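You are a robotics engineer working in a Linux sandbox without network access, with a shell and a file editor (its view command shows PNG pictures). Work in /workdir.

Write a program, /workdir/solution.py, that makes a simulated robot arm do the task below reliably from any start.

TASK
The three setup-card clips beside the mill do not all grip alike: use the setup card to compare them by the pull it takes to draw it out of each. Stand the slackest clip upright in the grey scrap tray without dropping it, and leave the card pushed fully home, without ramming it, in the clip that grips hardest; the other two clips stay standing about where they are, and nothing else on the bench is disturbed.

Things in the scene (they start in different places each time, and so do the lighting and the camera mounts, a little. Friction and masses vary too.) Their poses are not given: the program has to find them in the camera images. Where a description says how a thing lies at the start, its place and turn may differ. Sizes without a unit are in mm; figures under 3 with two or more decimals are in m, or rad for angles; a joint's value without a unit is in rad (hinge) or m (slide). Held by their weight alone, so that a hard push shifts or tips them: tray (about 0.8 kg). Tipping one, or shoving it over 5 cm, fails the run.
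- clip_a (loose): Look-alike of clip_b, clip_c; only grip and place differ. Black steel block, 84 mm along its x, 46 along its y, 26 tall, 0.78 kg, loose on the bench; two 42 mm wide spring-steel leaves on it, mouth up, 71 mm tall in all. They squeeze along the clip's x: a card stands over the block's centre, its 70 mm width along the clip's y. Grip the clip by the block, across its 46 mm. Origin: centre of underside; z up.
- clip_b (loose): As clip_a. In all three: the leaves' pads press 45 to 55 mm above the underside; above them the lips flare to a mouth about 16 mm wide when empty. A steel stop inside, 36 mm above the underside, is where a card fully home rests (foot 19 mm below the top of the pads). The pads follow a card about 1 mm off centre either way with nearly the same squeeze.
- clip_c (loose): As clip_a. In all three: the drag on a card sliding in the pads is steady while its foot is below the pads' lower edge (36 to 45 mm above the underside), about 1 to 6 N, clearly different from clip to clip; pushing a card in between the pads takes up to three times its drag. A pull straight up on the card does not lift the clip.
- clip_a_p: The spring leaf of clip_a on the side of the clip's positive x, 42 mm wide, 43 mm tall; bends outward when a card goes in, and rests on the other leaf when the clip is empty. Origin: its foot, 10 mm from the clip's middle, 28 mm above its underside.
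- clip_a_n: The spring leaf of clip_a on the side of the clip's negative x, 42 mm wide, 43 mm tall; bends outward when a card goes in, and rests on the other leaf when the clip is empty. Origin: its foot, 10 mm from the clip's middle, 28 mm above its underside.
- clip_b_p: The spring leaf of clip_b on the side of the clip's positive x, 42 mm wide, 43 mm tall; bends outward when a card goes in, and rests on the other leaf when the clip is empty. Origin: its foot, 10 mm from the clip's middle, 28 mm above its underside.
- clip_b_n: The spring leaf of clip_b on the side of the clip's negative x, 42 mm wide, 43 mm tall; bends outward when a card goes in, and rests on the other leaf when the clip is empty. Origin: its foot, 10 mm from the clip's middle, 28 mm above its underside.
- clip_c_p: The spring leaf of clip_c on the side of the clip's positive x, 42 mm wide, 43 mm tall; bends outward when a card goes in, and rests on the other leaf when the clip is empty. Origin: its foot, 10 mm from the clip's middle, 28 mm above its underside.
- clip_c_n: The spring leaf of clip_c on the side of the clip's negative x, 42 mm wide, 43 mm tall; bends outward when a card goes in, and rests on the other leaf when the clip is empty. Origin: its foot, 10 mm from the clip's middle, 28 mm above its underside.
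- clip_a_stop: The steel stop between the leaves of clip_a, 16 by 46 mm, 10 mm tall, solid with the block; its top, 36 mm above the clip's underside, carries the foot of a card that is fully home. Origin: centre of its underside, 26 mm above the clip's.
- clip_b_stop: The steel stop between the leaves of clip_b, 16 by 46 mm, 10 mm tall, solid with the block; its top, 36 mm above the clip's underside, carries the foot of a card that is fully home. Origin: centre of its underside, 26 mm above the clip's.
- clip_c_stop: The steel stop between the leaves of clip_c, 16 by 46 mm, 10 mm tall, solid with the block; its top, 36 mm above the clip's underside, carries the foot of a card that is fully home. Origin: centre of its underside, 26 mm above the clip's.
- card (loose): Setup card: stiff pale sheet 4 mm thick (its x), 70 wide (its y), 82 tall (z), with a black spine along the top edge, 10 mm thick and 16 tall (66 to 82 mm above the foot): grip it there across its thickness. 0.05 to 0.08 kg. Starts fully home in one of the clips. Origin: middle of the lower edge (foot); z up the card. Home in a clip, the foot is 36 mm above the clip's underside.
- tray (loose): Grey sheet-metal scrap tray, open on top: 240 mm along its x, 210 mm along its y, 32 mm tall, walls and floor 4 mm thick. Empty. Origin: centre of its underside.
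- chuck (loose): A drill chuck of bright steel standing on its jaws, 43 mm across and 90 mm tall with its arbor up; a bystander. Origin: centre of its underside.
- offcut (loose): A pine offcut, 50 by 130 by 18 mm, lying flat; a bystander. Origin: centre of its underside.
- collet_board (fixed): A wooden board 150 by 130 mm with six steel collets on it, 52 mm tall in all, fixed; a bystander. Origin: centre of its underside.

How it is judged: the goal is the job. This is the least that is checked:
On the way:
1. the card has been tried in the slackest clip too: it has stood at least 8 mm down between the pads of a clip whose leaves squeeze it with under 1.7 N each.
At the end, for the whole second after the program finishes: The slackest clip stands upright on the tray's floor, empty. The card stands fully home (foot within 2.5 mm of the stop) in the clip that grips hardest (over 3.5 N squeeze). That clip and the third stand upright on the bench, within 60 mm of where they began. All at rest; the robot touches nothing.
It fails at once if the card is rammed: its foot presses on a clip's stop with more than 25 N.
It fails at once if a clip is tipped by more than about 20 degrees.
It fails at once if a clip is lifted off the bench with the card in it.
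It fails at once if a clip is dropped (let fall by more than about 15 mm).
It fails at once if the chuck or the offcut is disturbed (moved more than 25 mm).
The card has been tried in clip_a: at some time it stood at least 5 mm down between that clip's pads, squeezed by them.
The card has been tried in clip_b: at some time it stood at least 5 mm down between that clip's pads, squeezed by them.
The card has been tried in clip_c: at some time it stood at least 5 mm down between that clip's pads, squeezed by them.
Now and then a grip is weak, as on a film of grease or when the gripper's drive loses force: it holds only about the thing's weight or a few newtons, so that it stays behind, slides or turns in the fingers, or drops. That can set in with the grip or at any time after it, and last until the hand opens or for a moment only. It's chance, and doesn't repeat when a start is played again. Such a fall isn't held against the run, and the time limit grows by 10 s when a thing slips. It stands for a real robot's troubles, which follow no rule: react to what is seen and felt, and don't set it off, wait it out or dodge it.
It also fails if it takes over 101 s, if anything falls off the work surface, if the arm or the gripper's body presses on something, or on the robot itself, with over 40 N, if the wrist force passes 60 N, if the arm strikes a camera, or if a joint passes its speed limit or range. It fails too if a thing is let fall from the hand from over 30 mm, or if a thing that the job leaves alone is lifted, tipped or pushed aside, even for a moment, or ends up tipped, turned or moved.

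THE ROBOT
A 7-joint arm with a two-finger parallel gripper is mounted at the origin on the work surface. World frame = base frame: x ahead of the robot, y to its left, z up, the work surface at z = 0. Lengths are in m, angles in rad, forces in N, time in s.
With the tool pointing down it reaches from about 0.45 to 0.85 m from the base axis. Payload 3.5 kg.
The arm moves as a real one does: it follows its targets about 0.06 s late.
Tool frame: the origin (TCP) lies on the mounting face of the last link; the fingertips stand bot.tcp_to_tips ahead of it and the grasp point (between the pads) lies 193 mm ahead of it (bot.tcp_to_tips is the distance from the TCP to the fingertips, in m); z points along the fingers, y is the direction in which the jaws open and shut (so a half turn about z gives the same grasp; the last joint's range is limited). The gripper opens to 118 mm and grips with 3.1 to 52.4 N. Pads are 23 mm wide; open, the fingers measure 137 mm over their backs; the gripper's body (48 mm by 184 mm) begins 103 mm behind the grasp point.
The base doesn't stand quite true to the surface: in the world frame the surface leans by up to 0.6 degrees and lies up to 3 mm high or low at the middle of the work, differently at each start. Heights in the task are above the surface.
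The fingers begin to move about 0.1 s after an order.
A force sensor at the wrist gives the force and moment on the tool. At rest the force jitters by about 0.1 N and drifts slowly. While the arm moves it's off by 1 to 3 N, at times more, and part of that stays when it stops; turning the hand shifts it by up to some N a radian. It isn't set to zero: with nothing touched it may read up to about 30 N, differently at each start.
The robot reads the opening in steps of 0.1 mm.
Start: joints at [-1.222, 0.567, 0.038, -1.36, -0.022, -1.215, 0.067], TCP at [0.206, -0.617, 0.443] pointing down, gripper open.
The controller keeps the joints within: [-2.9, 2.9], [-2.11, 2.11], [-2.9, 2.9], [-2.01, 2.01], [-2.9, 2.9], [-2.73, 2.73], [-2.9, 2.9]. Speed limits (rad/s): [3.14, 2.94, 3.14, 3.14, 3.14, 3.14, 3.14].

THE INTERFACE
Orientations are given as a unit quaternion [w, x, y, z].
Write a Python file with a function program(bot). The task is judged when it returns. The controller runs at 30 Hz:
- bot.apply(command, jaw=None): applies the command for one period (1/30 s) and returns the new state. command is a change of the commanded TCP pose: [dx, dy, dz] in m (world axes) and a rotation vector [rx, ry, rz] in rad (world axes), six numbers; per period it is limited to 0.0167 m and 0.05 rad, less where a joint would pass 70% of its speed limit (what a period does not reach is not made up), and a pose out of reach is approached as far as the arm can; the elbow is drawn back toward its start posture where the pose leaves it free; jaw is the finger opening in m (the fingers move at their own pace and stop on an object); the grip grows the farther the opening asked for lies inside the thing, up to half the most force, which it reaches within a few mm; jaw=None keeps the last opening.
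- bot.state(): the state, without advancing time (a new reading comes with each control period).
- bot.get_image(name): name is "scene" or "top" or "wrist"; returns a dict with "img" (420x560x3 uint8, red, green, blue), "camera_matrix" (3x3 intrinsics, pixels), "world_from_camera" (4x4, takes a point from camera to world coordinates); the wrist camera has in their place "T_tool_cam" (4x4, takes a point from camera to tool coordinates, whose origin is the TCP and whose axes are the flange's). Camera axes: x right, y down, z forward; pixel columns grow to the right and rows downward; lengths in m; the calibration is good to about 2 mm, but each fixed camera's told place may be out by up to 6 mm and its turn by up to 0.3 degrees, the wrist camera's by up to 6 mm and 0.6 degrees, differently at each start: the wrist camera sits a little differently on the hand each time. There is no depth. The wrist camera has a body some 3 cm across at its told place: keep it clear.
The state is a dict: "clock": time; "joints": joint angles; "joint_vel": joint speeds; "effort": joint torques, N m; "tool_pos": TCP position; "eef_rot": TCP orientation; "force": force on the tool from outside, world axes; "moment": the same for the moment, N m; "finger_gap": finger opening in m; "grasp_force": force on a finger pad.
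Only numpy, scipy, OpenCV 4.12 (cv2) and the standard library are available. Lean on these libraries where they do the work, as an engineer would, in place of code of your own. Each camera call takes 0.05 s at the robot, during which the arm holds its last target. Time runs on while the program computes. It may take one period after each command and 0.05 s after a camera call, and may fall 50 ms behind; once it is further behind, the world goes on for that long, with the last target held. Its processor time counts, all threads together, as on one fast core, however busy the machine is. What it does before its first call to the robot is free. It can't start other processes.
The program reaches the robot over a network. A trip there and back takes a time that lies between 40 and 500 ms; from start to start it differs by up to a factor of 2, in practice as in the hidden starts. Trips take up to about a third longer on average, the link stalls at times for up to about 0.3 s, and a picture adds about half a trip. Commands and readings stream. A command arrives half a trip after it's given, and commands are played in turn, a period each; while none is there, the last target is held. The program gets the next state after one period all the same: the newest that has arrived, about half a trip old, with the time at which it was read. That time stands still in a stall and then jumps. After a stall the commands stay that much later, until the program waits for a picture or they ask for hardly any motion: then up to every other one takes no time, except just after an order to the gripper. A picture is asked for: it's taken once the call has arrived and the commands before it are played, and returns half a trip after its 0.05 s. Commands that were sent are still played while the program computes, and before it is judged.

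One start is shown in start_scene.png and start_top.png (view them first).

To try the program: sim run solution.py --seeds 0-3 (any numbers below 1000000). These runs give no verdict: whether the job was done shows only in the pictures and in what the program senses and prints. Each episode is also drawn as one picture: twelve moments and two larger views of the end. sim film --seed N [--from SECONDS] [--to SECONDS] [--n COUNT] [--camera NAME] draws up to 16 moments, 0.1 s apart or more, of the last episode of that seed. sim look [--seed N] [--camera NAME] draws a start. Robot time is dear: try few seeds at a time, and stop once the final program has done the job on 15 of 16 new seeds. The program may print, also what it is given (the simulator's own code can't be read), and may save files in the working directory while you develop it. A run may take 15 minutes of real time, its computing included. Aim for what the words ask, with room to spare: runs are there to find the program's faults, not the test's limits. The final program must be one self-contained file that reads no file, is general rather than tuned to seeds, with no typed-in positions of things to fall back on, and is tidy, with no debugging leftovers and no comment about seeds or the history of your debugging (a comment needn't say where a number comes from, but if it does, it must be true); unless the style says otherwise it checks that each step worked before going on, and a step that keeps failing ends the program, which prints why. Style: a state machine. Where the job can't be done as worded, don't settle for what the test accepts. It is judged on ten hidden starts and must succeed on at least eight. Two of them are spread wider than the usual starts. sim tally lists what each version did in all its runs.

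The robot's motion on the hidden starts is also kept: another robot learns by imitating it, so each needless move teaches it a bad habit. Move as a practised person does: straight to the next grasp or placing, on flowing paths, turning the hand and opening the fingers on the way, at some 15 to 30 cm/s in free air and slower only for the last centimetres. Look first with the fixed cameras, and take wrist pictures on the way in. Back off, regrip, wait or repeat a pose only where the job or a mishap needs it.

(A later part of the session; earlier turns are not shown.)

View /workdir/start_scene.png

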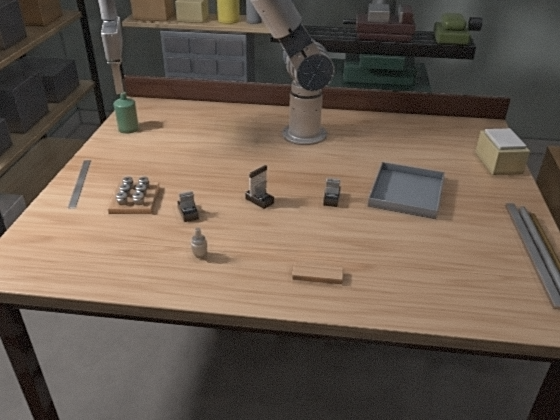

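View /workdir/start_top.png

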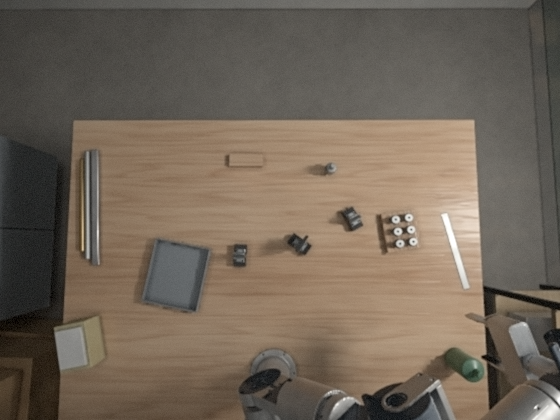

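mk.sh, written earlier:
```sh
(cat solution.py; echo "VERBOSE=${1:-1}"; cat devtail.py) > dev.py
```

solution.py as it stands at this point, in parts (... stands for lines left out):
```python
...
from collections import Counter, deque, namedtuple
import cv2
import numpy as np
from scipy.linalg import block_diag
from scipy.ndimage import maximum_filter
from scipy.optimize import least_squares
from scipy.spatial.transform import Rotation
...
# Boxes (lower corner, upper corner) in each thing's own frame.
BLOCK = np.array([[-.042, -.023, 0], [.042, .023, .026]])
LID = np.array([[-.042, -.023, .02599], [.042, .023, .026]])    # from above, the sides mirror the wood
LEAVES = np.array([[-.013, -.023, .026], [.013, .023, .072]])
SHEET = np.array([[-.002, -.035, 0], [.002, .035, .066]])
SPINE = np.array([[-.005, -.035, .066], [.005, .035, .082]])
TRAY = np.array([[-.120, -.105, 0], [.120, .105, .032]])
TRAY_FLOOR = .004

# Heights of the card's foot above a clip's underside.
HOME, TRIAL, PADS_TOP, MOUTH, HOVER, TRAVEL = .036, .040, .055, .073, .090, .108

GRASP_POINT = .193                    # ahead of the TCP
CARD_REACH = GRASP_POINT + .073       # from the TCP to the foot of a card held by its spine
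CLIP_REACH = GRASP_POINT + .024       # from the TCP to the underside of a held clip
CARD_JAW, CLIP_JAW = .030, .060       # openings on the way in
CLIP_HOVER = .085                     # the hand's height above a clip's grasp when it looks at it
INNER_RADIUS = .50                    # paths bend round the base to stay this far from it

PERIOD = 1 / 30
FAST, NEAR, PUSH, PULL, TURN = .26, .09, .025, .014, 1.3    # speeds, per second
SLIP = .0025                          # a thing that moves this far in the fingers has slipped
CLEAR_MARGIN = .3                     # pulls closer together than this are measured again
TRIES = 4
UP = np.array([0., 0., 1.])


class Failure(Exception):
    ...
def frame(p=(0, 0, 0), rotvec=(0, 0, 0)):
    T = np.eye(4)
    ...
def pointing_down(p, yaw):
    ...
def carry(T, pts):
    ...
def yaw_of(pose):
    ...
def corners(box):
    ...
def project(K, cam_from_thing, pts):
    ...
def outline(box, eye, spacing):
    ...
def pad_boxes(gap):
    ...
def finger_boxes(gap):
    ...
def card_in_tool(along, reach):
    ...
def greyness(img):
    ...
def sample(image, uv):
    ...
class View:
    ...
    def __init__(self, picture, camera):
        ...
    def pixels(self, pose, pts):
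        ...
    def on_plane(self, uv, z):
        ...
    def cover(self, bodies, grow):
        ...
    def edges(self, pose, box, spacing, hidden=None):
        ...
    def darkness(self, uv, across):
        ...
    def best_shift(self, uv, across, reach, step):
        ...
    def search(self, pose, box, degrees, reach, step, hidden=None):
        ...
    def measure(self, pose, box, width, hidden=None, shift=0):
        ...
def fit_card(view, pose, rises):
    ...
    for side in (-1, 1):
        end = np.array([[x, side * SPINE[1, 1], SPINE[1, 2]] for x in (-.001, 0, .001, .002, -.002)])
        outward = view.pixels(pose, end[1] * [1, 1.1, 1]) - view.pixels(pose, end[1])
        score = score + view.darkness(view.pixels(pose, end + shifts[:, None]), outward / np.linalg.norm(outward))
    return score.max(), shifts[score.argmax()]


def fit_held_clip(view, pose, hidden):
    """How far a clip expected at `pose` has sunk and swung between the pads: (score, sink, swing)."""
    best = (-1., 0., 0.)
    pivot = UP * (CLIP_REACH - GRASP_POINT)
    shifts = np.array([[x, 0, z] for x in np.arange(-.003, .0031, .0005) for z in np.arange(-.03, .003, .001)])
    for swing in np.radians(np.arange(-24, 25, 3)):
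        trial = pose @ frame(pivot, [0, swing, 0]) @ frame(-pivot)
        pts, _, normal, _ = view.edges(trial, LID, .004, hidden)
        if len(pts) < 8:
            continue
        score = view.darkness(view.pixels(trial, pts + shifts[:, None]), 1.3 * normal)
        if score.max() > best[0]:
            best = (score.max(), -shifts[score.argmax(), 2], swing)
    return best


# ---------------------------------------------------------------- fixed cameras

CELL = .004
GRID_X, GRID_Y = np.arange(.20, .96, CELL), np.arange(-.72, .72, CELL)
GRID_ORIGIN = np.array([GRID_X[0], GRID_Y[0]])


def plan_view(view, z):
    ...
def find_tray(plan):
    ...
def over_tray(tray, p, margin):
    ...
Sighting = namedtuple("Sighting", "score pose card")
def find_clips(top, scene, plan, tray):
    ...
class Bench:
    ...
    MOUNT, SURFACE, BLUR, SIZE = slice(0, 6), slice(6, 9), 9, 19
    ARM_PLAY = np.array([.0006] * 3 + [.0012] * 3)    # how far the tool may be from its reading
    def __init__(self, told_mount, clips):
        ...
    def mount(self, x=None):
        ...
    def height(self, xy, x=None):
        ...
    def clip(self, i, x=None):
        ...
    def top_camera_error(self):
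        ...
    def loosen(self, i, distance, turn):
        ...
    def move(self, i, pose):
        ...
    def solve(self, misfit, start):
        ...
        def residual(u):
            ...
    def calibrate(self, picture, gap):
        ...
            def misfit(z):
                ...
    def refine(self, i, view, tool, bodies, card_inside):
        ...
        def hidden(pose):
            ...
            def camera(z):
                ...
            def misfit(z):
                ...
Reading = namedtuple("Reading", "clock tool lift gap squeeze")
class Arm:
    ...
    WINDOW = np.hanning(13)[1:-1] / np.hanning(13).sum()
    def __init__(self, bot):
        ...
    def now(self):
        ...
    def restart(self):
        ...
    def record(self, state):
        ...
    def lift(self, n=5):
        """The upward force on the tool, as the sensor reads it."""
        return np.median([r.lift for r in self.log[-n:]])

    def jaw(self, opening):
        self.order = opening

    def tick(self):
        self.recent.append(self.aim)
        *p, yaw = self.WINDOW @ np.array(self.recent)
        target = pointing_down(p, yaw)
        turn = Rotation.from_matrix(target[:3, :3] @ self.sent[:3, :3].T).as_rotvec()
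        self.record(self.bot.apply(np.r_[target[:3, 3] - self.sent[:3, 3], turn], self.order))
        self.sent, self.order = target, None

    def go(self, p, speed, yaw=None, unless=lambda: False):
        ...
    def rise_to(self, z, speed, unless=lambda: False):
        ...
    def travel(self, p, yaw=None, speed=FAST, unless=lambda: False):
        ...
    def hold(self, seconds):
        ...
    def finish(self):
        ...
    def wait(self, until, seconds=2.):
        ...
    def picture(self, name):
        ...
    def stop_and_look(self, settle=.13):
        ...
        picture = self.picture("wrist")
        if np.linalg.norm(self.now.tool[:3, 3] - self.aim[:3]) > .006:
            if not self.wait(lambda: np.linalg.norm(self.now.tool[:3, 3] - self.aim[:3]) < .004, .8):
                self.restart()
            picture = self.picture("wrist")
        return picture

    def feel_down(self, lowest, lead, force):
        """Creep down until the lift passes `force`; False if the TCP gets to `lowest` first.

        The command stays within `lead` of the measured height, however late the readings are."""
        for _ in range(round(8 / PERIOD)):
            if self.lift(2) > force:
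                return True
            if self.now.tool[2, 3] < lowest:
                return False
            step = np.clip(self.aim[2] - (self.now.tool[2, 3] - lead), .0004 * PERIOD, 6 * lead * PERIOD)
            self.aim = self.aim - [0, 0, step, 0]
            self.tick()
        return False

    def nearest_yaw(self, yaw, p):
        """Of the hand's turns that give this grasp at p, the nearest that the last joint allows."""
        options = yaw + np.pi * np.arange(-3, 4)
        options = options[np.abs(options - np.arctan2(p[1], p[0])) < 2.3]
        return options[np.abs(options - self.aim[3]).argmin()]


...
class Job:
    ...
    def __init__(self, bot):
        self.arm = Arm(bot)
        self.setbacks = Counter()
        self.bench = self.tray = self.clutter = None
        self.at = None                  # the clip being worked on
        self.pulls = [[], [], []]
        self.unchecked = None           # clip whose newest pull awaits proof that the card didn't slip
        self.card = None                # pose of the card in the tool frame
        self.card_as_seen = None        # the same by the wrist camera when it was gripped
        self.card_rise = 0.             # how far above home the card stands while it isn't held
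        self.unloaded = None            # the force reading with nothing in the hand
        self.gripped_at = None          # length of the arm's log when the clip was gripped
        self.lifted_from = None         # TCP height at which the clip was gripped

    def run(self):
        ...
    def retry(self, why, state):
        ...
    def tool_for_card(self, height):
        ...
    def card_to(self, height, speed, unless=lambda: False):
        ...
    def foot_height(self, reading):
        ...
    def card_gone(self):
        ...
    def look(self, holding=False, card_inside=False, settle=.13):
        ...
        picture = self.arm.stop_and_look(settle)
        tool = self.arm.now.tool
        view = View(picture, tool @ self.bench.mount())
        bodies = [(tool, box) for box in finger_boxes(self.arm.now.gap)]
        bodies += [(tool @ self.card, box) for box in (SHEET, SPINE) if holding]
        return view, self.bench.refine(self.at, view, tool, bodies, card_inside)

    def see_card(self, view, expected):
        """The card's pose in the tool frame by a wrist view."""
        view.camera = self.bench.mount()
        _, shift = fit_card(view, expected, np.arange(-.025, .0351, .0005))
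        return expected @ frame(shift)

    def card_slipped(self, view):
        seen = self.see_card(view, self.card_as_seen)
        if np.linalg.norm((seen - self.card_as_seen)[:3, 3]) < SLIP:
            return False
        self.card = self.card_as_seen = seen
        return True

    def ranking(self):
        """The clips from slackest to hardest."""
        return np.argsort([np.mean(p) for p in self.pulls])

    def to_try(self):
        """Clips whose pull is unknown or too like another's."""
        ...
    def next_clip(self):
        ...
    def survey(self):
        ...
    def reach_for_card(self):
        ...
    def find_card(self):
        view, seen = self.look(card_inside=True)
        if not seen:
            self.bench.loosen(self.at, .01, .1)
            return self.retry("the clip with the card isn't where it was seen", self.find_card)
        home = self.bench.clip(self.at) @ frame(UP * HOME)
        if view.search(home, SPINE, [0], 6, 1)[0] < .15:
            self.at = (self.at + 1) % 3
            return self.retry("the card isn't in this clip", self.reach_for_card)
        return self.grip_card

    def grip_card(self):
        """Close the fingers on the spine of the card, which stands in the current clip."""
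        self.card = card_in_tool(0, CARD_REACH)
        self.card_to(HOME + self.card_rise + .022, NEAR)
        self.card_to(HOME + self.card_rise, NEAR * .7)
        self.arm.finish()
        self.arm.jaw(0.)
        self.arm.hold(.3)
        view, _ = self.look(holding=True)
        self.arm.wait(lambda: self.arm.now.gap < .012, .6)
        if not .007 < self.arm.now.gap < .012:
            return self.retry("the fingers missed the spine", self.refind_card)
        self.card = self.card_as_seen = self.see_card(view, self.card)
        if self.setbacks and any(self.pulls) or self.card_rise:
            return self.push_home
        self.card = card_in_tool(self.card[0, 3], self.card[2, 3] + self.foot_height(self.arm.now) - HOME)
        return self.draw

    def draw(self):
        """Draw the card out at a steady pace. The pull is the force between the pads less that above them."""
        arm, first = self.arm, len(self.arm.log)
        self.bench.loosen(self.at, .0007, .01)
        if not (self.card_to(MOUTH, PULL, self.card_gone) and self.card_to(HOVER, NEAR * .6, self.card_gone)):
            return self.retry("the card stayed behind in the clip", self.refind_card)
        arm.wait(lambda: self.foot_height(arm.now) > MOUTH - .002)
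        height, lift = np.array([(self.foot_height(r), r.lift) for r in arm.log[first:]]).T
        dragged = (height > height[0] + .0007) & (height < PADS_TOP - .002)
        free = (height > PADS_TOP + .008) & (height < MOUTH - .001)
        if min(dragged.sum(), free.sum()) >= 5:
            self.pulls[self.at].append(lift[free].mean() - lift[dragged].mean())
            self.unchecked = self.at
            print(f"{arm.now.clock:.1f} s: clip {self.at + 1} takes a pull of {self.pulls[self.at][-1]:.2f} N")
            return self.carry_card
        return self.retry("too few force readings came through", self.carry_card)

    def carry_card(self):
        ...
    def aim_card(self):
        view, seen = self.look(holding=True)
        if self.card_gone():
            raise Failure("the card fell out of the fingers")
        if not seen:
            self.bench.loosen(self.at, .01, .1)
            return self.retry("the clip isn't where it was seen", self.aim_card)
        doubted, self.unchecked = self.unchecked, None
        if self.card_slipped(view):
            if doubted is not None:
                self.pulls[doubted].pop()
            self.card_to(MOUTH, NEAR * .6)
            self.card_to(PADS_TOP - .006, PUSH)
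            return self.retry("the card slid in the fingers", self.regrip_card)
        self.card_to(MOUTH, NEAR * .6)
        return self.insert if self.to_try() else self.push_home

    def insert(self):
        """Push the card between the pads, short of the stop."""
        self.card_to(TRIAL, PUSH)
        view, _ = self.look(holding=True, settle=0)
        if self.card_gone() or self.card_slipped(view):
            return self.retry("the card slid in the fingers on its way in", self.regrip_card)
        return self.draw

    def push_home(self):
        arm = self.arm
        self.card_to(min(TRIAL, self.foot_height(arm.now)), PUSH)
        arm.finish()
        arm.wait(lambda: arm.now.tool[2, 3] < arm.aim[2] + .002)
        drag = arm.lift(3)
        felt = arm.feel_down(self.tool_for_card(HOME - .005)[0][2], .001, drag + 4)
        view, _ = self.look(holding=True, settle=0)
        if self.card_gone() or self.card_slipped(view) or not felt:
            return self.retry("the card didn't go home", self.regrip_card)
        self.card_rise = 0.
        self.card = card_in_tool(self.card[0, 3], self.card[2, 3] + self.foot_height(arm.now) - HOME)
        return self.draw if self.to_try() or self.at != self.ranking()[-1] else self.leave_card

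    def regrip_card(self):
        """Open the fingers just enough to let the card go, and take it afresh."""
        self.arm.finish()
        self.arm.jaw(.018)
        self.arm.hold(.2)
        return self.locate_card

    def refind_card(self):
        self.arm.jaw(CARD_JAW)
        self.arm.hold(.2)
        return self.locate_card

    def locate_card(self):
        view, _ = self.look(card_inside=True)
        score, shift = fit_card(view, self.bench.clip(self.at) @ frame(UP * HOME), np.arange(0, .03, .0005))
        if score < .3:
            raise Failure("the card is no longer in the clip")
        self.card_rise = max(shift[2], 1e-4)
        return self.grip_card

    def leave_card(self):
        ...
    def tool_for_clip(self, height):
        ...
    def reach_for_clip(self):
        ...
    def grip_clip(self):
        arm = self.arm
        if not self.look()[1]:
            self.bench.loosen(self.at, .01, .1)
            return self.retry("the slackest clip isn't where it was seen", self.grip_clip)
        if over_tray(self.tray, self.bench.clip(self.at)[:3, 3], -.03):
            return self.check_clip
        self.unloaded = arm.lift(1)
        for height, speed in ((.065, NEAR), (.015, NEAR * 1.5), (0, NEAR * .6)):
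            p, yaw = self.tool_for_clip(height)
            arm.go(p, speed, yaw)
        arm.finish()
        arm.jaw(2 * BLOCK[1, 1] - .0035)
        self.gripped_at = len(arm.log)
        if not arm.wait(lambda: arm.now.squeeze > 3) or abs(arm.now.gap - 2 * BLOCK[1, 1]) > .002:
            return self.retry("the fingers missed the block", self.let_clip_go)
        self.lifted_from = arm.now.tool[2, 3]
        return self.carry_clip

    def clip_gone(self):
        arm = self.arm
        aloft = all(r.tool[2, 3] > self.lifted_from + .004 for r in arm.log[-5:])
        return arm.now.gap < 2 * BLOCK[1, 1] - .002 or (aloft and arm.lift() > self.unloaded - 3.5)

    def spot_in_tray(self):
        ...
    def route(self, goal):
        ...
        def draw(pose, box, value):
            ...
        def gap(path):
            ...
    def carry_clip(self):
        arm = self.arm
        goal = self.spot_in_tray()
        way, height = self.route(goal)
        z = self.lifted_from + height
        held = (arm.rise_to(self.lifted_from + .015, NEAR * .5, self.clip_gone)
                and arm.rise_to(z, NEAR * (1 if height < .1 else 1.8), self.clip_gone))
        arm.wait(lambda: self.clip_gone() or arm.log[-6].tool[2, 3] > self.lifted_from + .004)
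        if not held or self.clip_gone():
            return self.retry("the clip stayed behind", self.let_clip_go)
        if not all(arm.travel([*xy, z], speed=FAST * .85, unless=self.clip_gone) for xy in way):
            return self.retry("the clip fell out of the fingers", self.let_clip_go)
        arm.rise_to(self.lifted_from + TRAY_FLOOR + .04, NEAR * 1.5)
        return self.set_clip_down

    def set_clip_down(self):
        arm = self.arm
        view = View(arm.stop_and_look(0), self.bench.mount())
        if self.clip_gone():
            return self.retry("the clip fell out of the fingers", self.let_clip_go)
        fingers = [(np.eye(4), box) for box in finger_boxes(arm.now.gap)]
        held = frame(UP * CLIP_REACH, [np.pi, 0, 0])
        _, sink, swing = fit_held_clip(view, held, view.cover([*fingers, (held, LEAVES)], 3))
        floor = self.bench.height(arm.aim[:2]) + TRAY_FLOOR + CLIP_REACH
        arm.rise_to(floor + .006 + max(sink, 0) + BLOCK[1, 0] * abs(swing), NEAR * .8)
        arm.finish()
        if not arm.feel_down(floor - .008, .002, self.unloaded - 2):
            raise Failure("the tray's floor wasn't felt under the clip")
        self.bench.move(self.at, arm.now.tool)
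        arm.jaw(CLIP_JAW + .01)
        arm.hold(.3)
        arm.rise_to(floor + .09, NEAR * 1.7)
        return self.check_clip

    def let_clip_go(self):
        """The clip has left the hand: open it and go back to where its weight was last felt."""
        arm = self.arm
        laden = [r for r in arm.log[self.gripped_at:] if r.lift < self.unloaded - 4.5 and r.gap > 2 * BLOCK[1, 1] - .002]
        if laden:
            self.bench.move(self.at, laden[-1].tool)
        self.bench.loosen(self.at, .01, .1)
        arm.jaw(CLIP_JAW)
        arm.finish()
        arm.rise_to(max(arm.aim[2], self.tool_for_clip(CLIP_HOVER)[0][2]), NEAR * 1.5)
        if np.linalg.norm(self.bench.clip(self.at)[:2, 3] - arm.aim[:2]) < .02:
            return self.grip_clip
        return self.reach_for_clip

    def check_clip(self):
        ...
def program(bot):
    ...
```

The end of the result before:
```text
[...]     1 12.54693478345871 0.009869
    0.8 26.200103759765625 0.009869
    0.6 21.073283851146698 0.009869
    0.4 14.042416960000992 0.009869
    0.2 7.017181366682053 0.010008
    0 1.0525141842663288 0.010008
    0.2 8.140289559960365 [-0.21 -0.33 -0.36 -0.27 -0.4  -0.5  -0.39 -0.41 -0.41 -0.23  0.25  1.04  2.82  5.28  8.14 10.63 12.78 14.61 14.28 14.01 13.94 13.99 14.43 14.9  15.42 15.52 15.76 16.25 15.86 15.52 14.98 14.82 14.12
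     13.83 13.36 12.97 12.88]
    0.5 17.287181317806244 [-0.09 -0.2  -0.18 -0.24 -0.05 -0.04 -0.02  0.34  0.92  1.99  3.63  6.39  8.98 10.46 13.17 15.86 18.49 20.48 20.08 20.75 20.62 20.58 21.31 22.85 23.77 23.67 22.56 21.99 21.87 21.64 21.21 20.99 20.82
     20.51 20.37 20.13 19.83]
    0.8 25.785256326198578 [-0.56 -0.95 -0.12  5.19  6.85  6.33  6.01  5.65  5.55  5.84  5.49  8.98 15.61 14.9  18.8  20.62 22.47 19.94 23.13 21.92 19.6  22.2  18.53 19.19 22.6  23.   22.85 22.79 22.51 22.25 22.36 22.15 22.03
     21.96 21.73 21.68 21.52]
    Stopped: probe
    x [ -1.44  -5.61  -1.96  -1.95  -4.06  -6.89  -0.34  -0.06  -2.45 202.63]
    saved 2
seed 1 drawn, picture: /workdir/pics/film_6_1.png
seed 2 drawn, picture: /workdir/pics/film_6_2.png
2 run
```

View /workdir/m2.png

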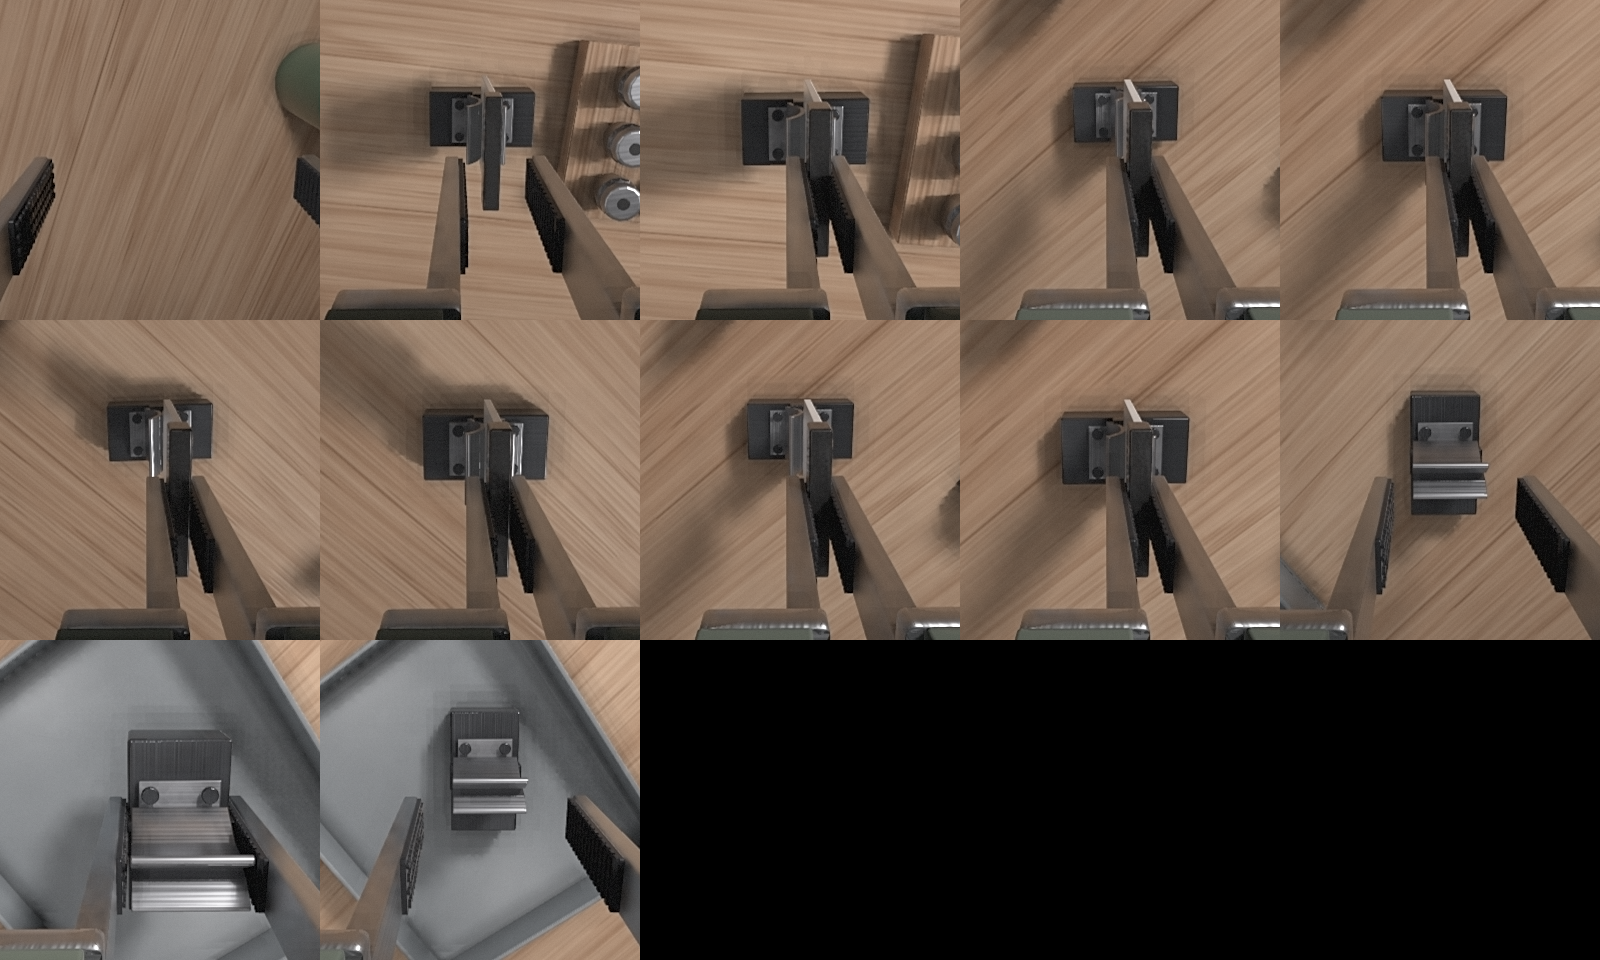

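```bash
cd /workdir; python3 - <<'E'
s=open('solution.py').read()
def cut(a,b,new=''):
    global s
    i=s.index(a); j=s.index(b,i); s=s[:i]+new+s[j:]
def rep(a,b):
    global s
    assert a in s,a
    s=s.replace(a,b)
cut("def fit_held_clip","# ---------------------------------------------------------------- fixed")
cut("    def feel_down","    def nearest_yaw")
rep(".036, .040, .055",".036, .0405, .055")
rep("SLIP = .0025 ","SLIP = .002  ")
rep("FAST, NEAR, PUSH, PULL, TURN = .26, .09, .025, .014, 1.3    # speeds, per second","""FAST, NEAR, PUSH, PULL, TOUCH = .26, .09, .025, .014, .009    # speeds
TURN = 1.3                            # the hand's rate of turn
GRIP_STIFFNESS = 35e3                 # squeeze per m that the opening asked for lies inside the thing
FIRM = 120.                           # more than the gripper gives, so its full squeeze""")
rep('''    def tick(self):''','''    def grip(self, width, squeeze):
        """A light squeeze lets the thing slide before this stiff arm can press it hard on anything."""
        self.jaw(width - squeeze / GRIP_STIFFNESS)

    def tick(self):''')
rep("TRAY_FLOOR = .004","TRAY_FLOOR = .004\nSPINE_WIDTH, BLOCK_WIDTH = 2 * SPINE[1, 0], 2 * BLOCK[1, 1]")
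rep("arm.jaw(2 * BLOCK[1, 1] - .0035)","arm.grip(BLOCK_WIDTH, FIRM)")
s=s.replace("- 2 * BLOCK[1, 1]","- BLOCK_WIDTH").replace("< 2 * BLOCK[1, 1]","< BLOCK_WIDTH").replace("> 2 * BLOCK[1, 1]","> BLOCK_WIDTH")
rep("        self.card_as_seen = None        # the same by the wrist camera when it was gripped\n","        self.card_bias = None           # what to add to the card's height as the wrist camera sees it\n")
rep("the force reading with nothing in the hand","the force reading when the hand last touched nothing")
cut("    def see_card","    def ranking",'''    def card_slipped(self, view, by=SLIP):
        """Check the card's pose in the hand against a wrist view, and correct it if it has moved."""
        view.camera = self.bench.mount()
        _, shift = fit_card(view, self.card @ frame(-UP * (self.card_bias or 0)), np.arange(-.025, .0351, .0005))
        slipped = np.linalg.norm(shift) >= by
        if slipped:
            self.card = self.card @ frame(shift)
        return slipped

''')
rep("        home = self.bench.clip(self.at) @ frame(UP * HOME)\n","        self.unloaded = self.arm.lift(1)\n        home = self.bench.clip(self.at) @ frame(UP * HOME)\n")
rep("        self.arm.jaw(0.)\n","        self.arm.grip(SPINE_WIDTH, 8)\n")
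cut("        self.card = self.card_as_seen = self.see_card","    def draw",'''        self.card_slipped(view, by=0)
        if self.card_bias is not None:
            return self.push_home
        self.card_bias = HOME - self.foot_height(self.arm.now)
        self.card = self.card @ frame(UP * self.card_bias)
        return self.draw

''')
rep("        self.bench.loosen(self.at, .0007, .01)\n","        self.bench.loosen(self.at, .0007, .01)\n        arm.grip(SPINE_WIDTH, FIRM)\n")
rep("        doubted, self.unchecked","        self.unloaded = self.arm.lift(1)\n        doubted, self.unchecked")
cut("    def push_home","    def regrip_card",'''    def push_home(self):
        """Push the card through the pads with a firm grip, and onto the stop with a light one."""
        arm, first = self.arm, len(self.arm.log)
        drag = np.mean(self.pulls[self.at] or [4.])

        def felt():
            return any(r.lift > self.unloaded + drag + 3 and self.foot_height(r) < HOME + .005 for r in arm.log[first:])

        if self.foot_height(arm.now) > PADS_TOP - .005:
            arm.grip(SPINE_WIDTH, FIRM)
            self.card_to(PADS_TOP - .009, PUSH)
        arm.grip(SPINE_WIDTH, 5 + drag)
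        if self.foot_height(arm.now) > HOME + .003:
            self.card_to(HOME + .003, PUSH)
        self.card_to(HOME - .003, TOUCH, felt)
        view, _ = self.look(holding=True, settle=0)
        first = min(first, len(arm.log) - 1)
        self.card_slipped(view, by=0)
        if self.card_gone() or not felt() or self.foot_height(arm.now) > HOME + .003:
            return self.retry("the card didn't go home", self.regrip_card)
        return self.draw if self.to_try() or self.at != self.ranking()[-1] else self.leave_card

''')
rep("        first = min(first, len(arm.log) - 1)\n","")
rep("self.card_rise = max(shift[2], 1e-4)","self.card_rise = shift[2]")
rep("        arm.rise_to(self.lifted_from + TRAY_FLOOR + .04, NEAR * 1.5)\n","")
cut("    def set_clip_down","        self.bench.move(self.at, arm.now.tool)",'''    def set_clip_down(self):
        arm = self.arm
        floor = self.bench.height(arm.aim[:2]) + TRAY_FLOOR + CLIP_REACH

        def landed():
            return arm.lift(3) > self.unloaded - 2

        if not arm.rise_to(floor + .02, NEAR * 1.3, self.clip_gone):
            return self.retry("the clip fell out of the fingers", self.let_clip_go)
        arm.grip(BLOCK_WIDTH, 14)
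        if arm.rise_to(floor + .004, NEAR * .6, landed):
            arm.rise_to(floor - .006, TOUCH, landed)
        if not arm.wait(landed):
            raise Failure("the tray's floor wasn't felt under the clip")
        if arm.now.tool[2, 3] > floor + .03:
            return self.retry("the clip fell out of the fingers", self.let_clip_go)
''')
open('solution.py','w').write(s)
E
sed -i "s/; spy_on('fit_held_clip'.*$//" devtail.py; sh mk.sh; sim run dev.py --seeds 1-4
```

```text
seed 1: ran (40.66 s, 0.13 s of it while the program computed)
  peaks (forces smoothed over 0.04 s; joint_speed as a share of its limit): {'wrist_N': 19.56, 'joint_speed': 0.44}
  printed:
      0.5 survey at=2 [ 598.32 -228.03    0.  ] None
      2.8 reach_for_card at=2 [ 598.32 -228.03    0.  ] [  0.   0. 266.]
      3.5 find_card at=2 [ 602.59 -238.08   -0.53] [  0.   0. 266.]
          fit_card (1.11, array([ 0.  ,  0.25, -2.5 ]))
      5.2 grip_card at=2 [ 603.14 -237.33   -0.76] [  0.25   0.   266.05]
    8.2 s: clip 3 takes a pull of 1.16 N
      8.2 draw at=2 [ 603.14 -237.33   -0.76] [  0.25   0.   266.05]
      9.6 carry_card at=1 [572.03 -88.22  -0.36] [  0.25   0.   266.05]
          fit_card (1.26, array([0., 0., 0.]))
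      10.7 aim_card at=1 [571.91 -90.52  -2.8 ] [  0.25   0.   266.05]
          fit_card (1.27, array([0., 0., 0.]))
      12.5 insert at=1 [572.08 -90.19  -3.1 ] [  0.25   0.   266.05]
    15.2 s: clip 2 takes a pull of 0.22 N
      15.2 draw at=1 [572.08 -90.19  -3.1 ] [  0.25   0.   266.05]
      16.4 carry_card at=0 [563.65 145.58  -5.4 ] [  0.25   0.   266.05]
          fit_card (1.22, array([0., 0., 0.]))
      17.5 aim_card at=0 [564.99 144.45  -3.87] [  0.25   0.   266.05]
          fit_card (1.27, array([0., 0., 0.]))
      19.3 insert at=0 [564.99 144.45  -3.87] [  0.25   0.   266.05]
    22.0 s: clip 1 takes a pull of 2.19 N
      22.0 draw at=0 [564.99 144.45  -3.87] [  0.25   0.   266.05]
      22.0 carry_card at=0 [564.99 144.45  -3.87] [  0.25   0.   266.05]
          fit_card (1.2, array([0., 0., 0.]))
      23.0 aim_card at=0 [564.07 143.76  -3.44] [  0.25   0.   266.05]
          fit_card (1.28, array([0., 0., 2.]))
    25.3 s: the card didn't go home
      25.3 push_home at=0 [563.68 143.55  -3.26] [  0.25   0.   264.05]
      25.5 regrip_card at=0 [563.68 143.55  -3.26] [  0.25   0.   264.05]
          fit_card (1.24, array([ 0. , -1.5,  0. ]))
      25.9 locate_card at=0 [563.49 143.43  -3.19] [  0.25   0.   264.05]
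          fit_card (1.3, array([0.  , 0.25, 2.  ]))
      27.5 grip_card at=0 [563.44 143.39  -3.04] [  0.25   0.   264.  ]
          fit_card (1.25, array([ 0.  , -0.25,  2.  ]))
      28.4 push_home at=0 [563.39 143.36  -2.98] [  0.   0. 262.]
      29.0 leave_card at=1 [572.1  -90.14  -2.36] [  0.   0. 262.]
      30.2 reach_for_clip at=1 [572.1  -90.14  -2.36] [  0.   0. 262.]
      32.5 grip_clip at=1 [572.14 -90.35  -2.35] [  0.   0. 262.]
      35.8 carry_clip at=1 [572.14 -90.35  -2.35] [  0.   0. 262.]
      38.8 set_clip_down at=1 [531.66 386.75  -3.7 ] [  0.   0. 262.]
    39.3 s: done; clip 2 is in the tray, the card in clip 1
      39.3 check_clip at=1 [531.66 386.75  -3.7 ] [  0.   0. 262.]
    x [  2.43  -3.19   0.38   2.66   3.58   0.14  -2.42   5.2   -2.4  230.89]
    saved 4
seed 2: ran (50.19 s, 0.2 s of it while the program computed)
  peaks (forces smoothed over 0.04 s; joint_speed as a share of its limit): {'wrist_N': 30.2, 'joint_speed': 0.46}
  printed:
      0.7 survey at=0 [474.55 190.12   0.  ] None
      4.3 reach_for_card at=0 [474.55 190.12   0.  ] [  0.   0. 266.]
      5.0 find_card at=0 [471.99 186.42  -0.44] [  0.   0. 266.]
          fit_card (1.15, array([ 0. , -1. , -0.5]))
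      6.8 grip_card at=0 [471.08 187.66  -0.77] [ -1.     0.   266.59]
    9.8 s: clip 1 takes a pull of 0.87 N
      9.8 draw at=0 [471.08 187.66  -0.77] [ -1.     0.   266.59]
      11.3 carry_card at=1 [561.17 -85.21  -0.6 ] [ -1.     0.   266.59]
          fit_card (1.12, array([0., 0., 0.]))
      12.5 aim_card at=1 [556.9  -82.5   -3.57] [ -1.     0.   266.59]
          fit_card (1.16, array([0., 0., 0.]))
      14.4 insert at=1 [557.42 -82.13  -3.67] [ -1.     0.   266.59]
    17.1 s: clip 2 takes a pull of 1.55 N
      17.1 draw at=1 [557.42 -82.13  -3.67] [ -1.     0.   266.59]
      18.4 carry_card at=2 [ 456.12 -162.06   -4.1 ] [ -1.     0.   266.59]
          fit_card (1.21, array([0., 0., 0.]))
      19.6 aim_card at=2 [ 456.23 -161.41   -3.76] [ -1.     0.   266.59]
          fit_card (1.17, array([0., 0., 0.]))
      21.5 insert at=2 [ 456.12 -161.62   -4.12] [ -1.     0.   266.59]
    24.2 s: clip 3 takes a pull of 0.61 N
      24.2 draw at=2 [ 456.12 -161.62   -4.12] [ -1.     0.   266.59]
      24.2 carry_card at=2 [ 456.12 -161.62   -4.12] [ -1.     0.   266.59]
          fit_card (1.17, array([0., 0., 0.]))
      25.2 aim_card at=2 [ 456.1  -161.72   -4.2 ] [ -1.     0.   266.59]
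          fit_card (1.16, array([0., 0., 0.]))
      27.2 insert at=2 [ 456.06 -161.74   -4.34] [ -1.     0.   266.59]
    29.9 s: clip 3 takes a pull of 0.40 N
      29.9 draw at=2 [ 456.06 -161.74   -4.34] [ -1.     0.   266.59]
      31.1 carry_card at=1 [557.53 -82.03  -3.38] [ -1.     0.   266.59]
          fit_card (1.1, array([0., 0., 0.]))
      32.4 aim_card at=1 [557.42 -82.29  -3.39] [ -1.     0.   266.59]
          fit_card (1.12, array([0., 0., 1.]))
      35.2 push_home at=1 [557.69 -82.03  -3.41] [ -1.     0.   265.59]
      35.9 leave_card at=2 [ 455.97 -161.65   -4.32] [ -1.     0.   265.59]
      38.3 reach_for_clip at=2 [ 455.97 -161.65   -4.32] [ -1.     0.   265.59]
      40.9 grip_clip at=2 [ 455.94 -162.73   -4.13] [ -1.     0.   265.59]
      44.6 carry_clip at=2 [ 455.94 -162.73   -4.13] [ -1.     0.   265.59]
      48.0 set_clip_down at=2 [490.42 386.87   1.46] [ -1.     0.   265.59]
    48.8 s: done; clip 3 is in the tray, the card in clip 2
      48.8 check_clip at=2 [490.42 386.87   1.46] [ -1.     0.   265.59]
    x [ -1.55  -5.67  -1.92  -2.21  -3.52  -6.96  -2.64   0.37  10.15 352.4 ]
    saved 5
seed 3: ran (53.38 s, 0.19 s of it while the program computed)
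  peaks (forces smoothed over 0.04 s; joint_speed as a share of its limit): {'wrist_N': 29.86, 'joint_speed': 0.48}
  printed:
      0.7 survey at=0 [ 396.05 -201.9     0.  ] None
      2.6 reach_for_card at=0 [ 396.05 -201.9     0.  ] [  0.   0. 266.]
      3.3 find_card at=0 [ 394.51 -197.85   -6.83] [  0.   0. 266.]
          fit_card (1.03, array([ 0.  , -2.75, -1.  ]))
      5.2 grip_card at=0 [ 394.93 -197.96   -6.58] [ -2.75   0.   266.06]
    8.2 s: clip 1 takes a pull of 0.54 N
      8.2 draw at=0 [ 394.93 -197.96   -6.58] [ -2.75   0.   266.06]
      9.6 carry_card at=1 [505.2  -14.71  -5.13] [ -2.75   0.   266.06]
          fit_card (0.92, array([ 0.  , -0.25, -1.  ]))
      10.7 aim_card at=1 [506.76 -14.69  -5.05] [ -2.75   0.   266.06]
          fit_card (0.93, array([0., 0., 0.]))
      12.7 insert at=1 [506.63 -14.7   -5.7 ] [ -2.75   0.   266.06]
    15.3 s: clip 2 takes a pull of 0.29 N
      15.3 draw at=1 [506.63 -14.7   -5.7 ] [ -2.75   0.   266.06]
      17.2 carry_card at=2 [460.05 131.8   -5.29] [ -2.75   0.   266.06]
          fit_card (1.18, array([ 0.  , -0.25, -1.  ]))
      18.2 aim_card at=2 [460.27 125.98  -5.13] [ -2.75   0.   266.06]
          fit_card (1.16, array([ 0.  , -0.25, -1.  ]))
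      20.2 insert at=2 [460.45 125.81  -5.03] [ -2.75   0.   266.06]
    22.8 s: clip 3 takes a pull of 1.67 N
      22.8 draw at=2 [460.45 125.81  -5.03] [ -2.75   0.   266.06]
      24.2 carry_card at=1 [506.63 -14.76  -5.51] [ -2.75   0.   266.06]
          fit_card (1.13, array([ 0.  , -0.25, -1.  ]))
      25.2 aim_card at=1 [506.45 -15.18  -5.51] [ -2.75   0.   266.06]
          fit_card (1.15, array([ 0.  , -0.25, -1.  ]))
      27.1 insert at=1 [506.47 -15.46  -5.57] [ -2.75   0.   266.06]
    29.8 s: clip 2 takes a pull of 0.59 N
      29.8 draw at=1 [506.47 -15.46  -5.57] [ -2.75   0.   266.06]
      31.6 carry_card at=0 [ 395.14 -198.14   -6.66] [ -2.75   0.   266.06]
          fit_card (1.12, array([ 0.  , -0.25, -1.  ]))
      32.7 aim_card at=0 [ 395.2  -198.05   -6.6 ] [ -2.75   0.   266.06]
          fit_card (1.13, array([ 0.  , -0.25, -1.  ]))
      34.6 insert at=0 [ 395.2  -198.05   -6.6 ] [ -2.75   0.   266.06]
    37.2 s: clip 1 takes a pull of 0.69 N
      37.2 draw at=0 [ 395.2  -198.05   -6.6 ] [ -2.75   0.   266.06]
      38.9 carry_card at=2 [460.69 125.84  -5.04] [ -2.75   0.   266.06]
          fit_card (1.17, array([ 0.  , -0.25, -1.  ]))
      40.0 aim_card at=2 [460.01 125.67  -5.06] [ -2.75   0.   266.06]
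          fit_card (1.16, array([ 0.  , -0.75,  0.  ]))
      42.6 push_home at=2 [459.87 125.62  -5.  ] [ -3.5    0.   266.06]
      43.3 leave_card at=1 [506.48 -15.47  -5.49] [ -3.5    0.   266.06]
      44.2 reach_for_clip at=1 [506.48 -15.47  -5.49] [ -3.5    0.   266.06]
      46.6 grip_clip at=1 [505.96 -15.44  -5.56] [ -3.5    0.   266.06]
      49.0 carry_clip at=1 [505.96 -15.44  -5.56] [ -3.5    0.   266.06]
      51.4 set_clip_down at=1 [566.39 280.11  -4.15] [ -3.5    0.   266.06]
    52.0 s: done; clip 2 is in the tray, the card in clip 3
      52.0 check_clip at=1 [566.39 280.11  -4.15] [ -3.5    0.   266.06]
    x [ -2.01  -1.18   2.61   2.98   5.18  -0.76  -5.71   1.6    4.44 329.56]
    saved 6
seed 4: ran (40.03 s, 0.21 s of it while the program computed)
  peaks (forces smoothed over 0.04 s; joint_speed as a share of its limit): {'wrist_N': 24.13, 'joint_speed': 0.38}
  printed:
      0.4 survey at=2 [500.08 148.8    0.  ] None
      3.9 reach_for_card at=2 [500.08 148.8    0.  ] [  0.   0. 266.]
      4.7 find_card at=2 [499.69 141.97  -1.53] [  0.   0. 266.]
          fit_card (1.2, array([ 0., -1.,  0.]))
      6.4 grip_card at=2 [500.37 142.94  -1.38] [ -1.     0.   265.81]
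    9.4 s: clip 3 takes a pull of 0.88 N
      9.4 draw at=2 [500.37 142.94  -1.38] [ -1.     0.   265.81]
      10.8 carry_card at=1 [ 432.05 -115.47   -1.34] [ -1.     0.   265.81]
          fit_card (1.2, array([0., 0., 0.]))
      11.8 aim_card at=1 [ 434.11 -120.31   -1.08] [ -1.     0.   265.81]
          fit_card (1.22, array([0., 0., 0.]))
      13.6 insert at=1 [ 434.12 -120.3    -0.99] [ -1.     0.   265.81]
    16.3 s: clip 2 takes a pull of 1.61 N
      16.3 draw at=1 [ 434.12 -120.3    -0.99] [ -1.     0.   265.81]
      17.2 carry_card at=0 [ 571.03 -161.91   -1.03] [ -1.     0.   265.81]
          fit_card (1.18, array([0., 0., 0.]))
      18.2 aim_card at=0 [ 571.95 -161.24   -1.46] [ -1.     0.   265.81]
          fit_card (1.2, array([0., 0., 0.]))
      20.0 insert at=0 [ 571.95 -161.24   -1.46] [ -1.     0.   265.81]
    22.7 s: clip 1 takes a pull of 0.12 N
      22.7 draw at=0 [ 571.95 -161.24   -1.46] [ -1.     0.   265.81]
      23.7 carry_card at=1 [ 434.02 -120.27   -1.1 ] [ -1.     0.   265.81]
          fit_card (1.2, array([0., 0., 0.]))
      24.7 aim_card at=1 [ 432.4  -118.72   -0.9 ] [ -1.     0.   265.81]
          fit_card (1.14, array([0., 0., 1.]))
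      27.3 push_home at=1 [ 431.85 -118.33   -0.87] [ -1.     0.   264.81]
      27.9 leave_card at=0 [ 571.89 -161.34   -1.48] [ -1.     0.   264.81]
      29.2 reach_for_clip at=0 [ 571.89 -161.34   -1.48] [ -1.     0.   264.81]
      31.4 grip_clip at=0 [ 572.36 -160.33   -1.38] [ -1.     0.   264.81]
      34.9 carry_clip at=0 [ 572.36 -160.33   -1.38] [ -1.     0.   264.81]
      37.9 set_clip_down at=0 [466.59 380.42  -0.73] [ -1.     0.   264.81]
    38.6 s: done; clip 1 is in the tray, the card in clip 2
      38.6 check_clip at=0 [466.59 380.42  -0.73] [ -1.     0.   264.81]
    x [ -3.29   1.28  -1.65   2.83   7.37  -9.25  -1.01  -4.59   0.3  228.11]
    saved 3
seed 1 drawn, picture: /workdir/pics/film_10_1.png
seed 2 drawn, picture: /workdir/pics/film_10_2.png
seed 3 drawn, picture: /workdir/pics/film_10_3.png
seed 4 drawn, picture: /workdir/pics/film_10_4.png
4 run
```

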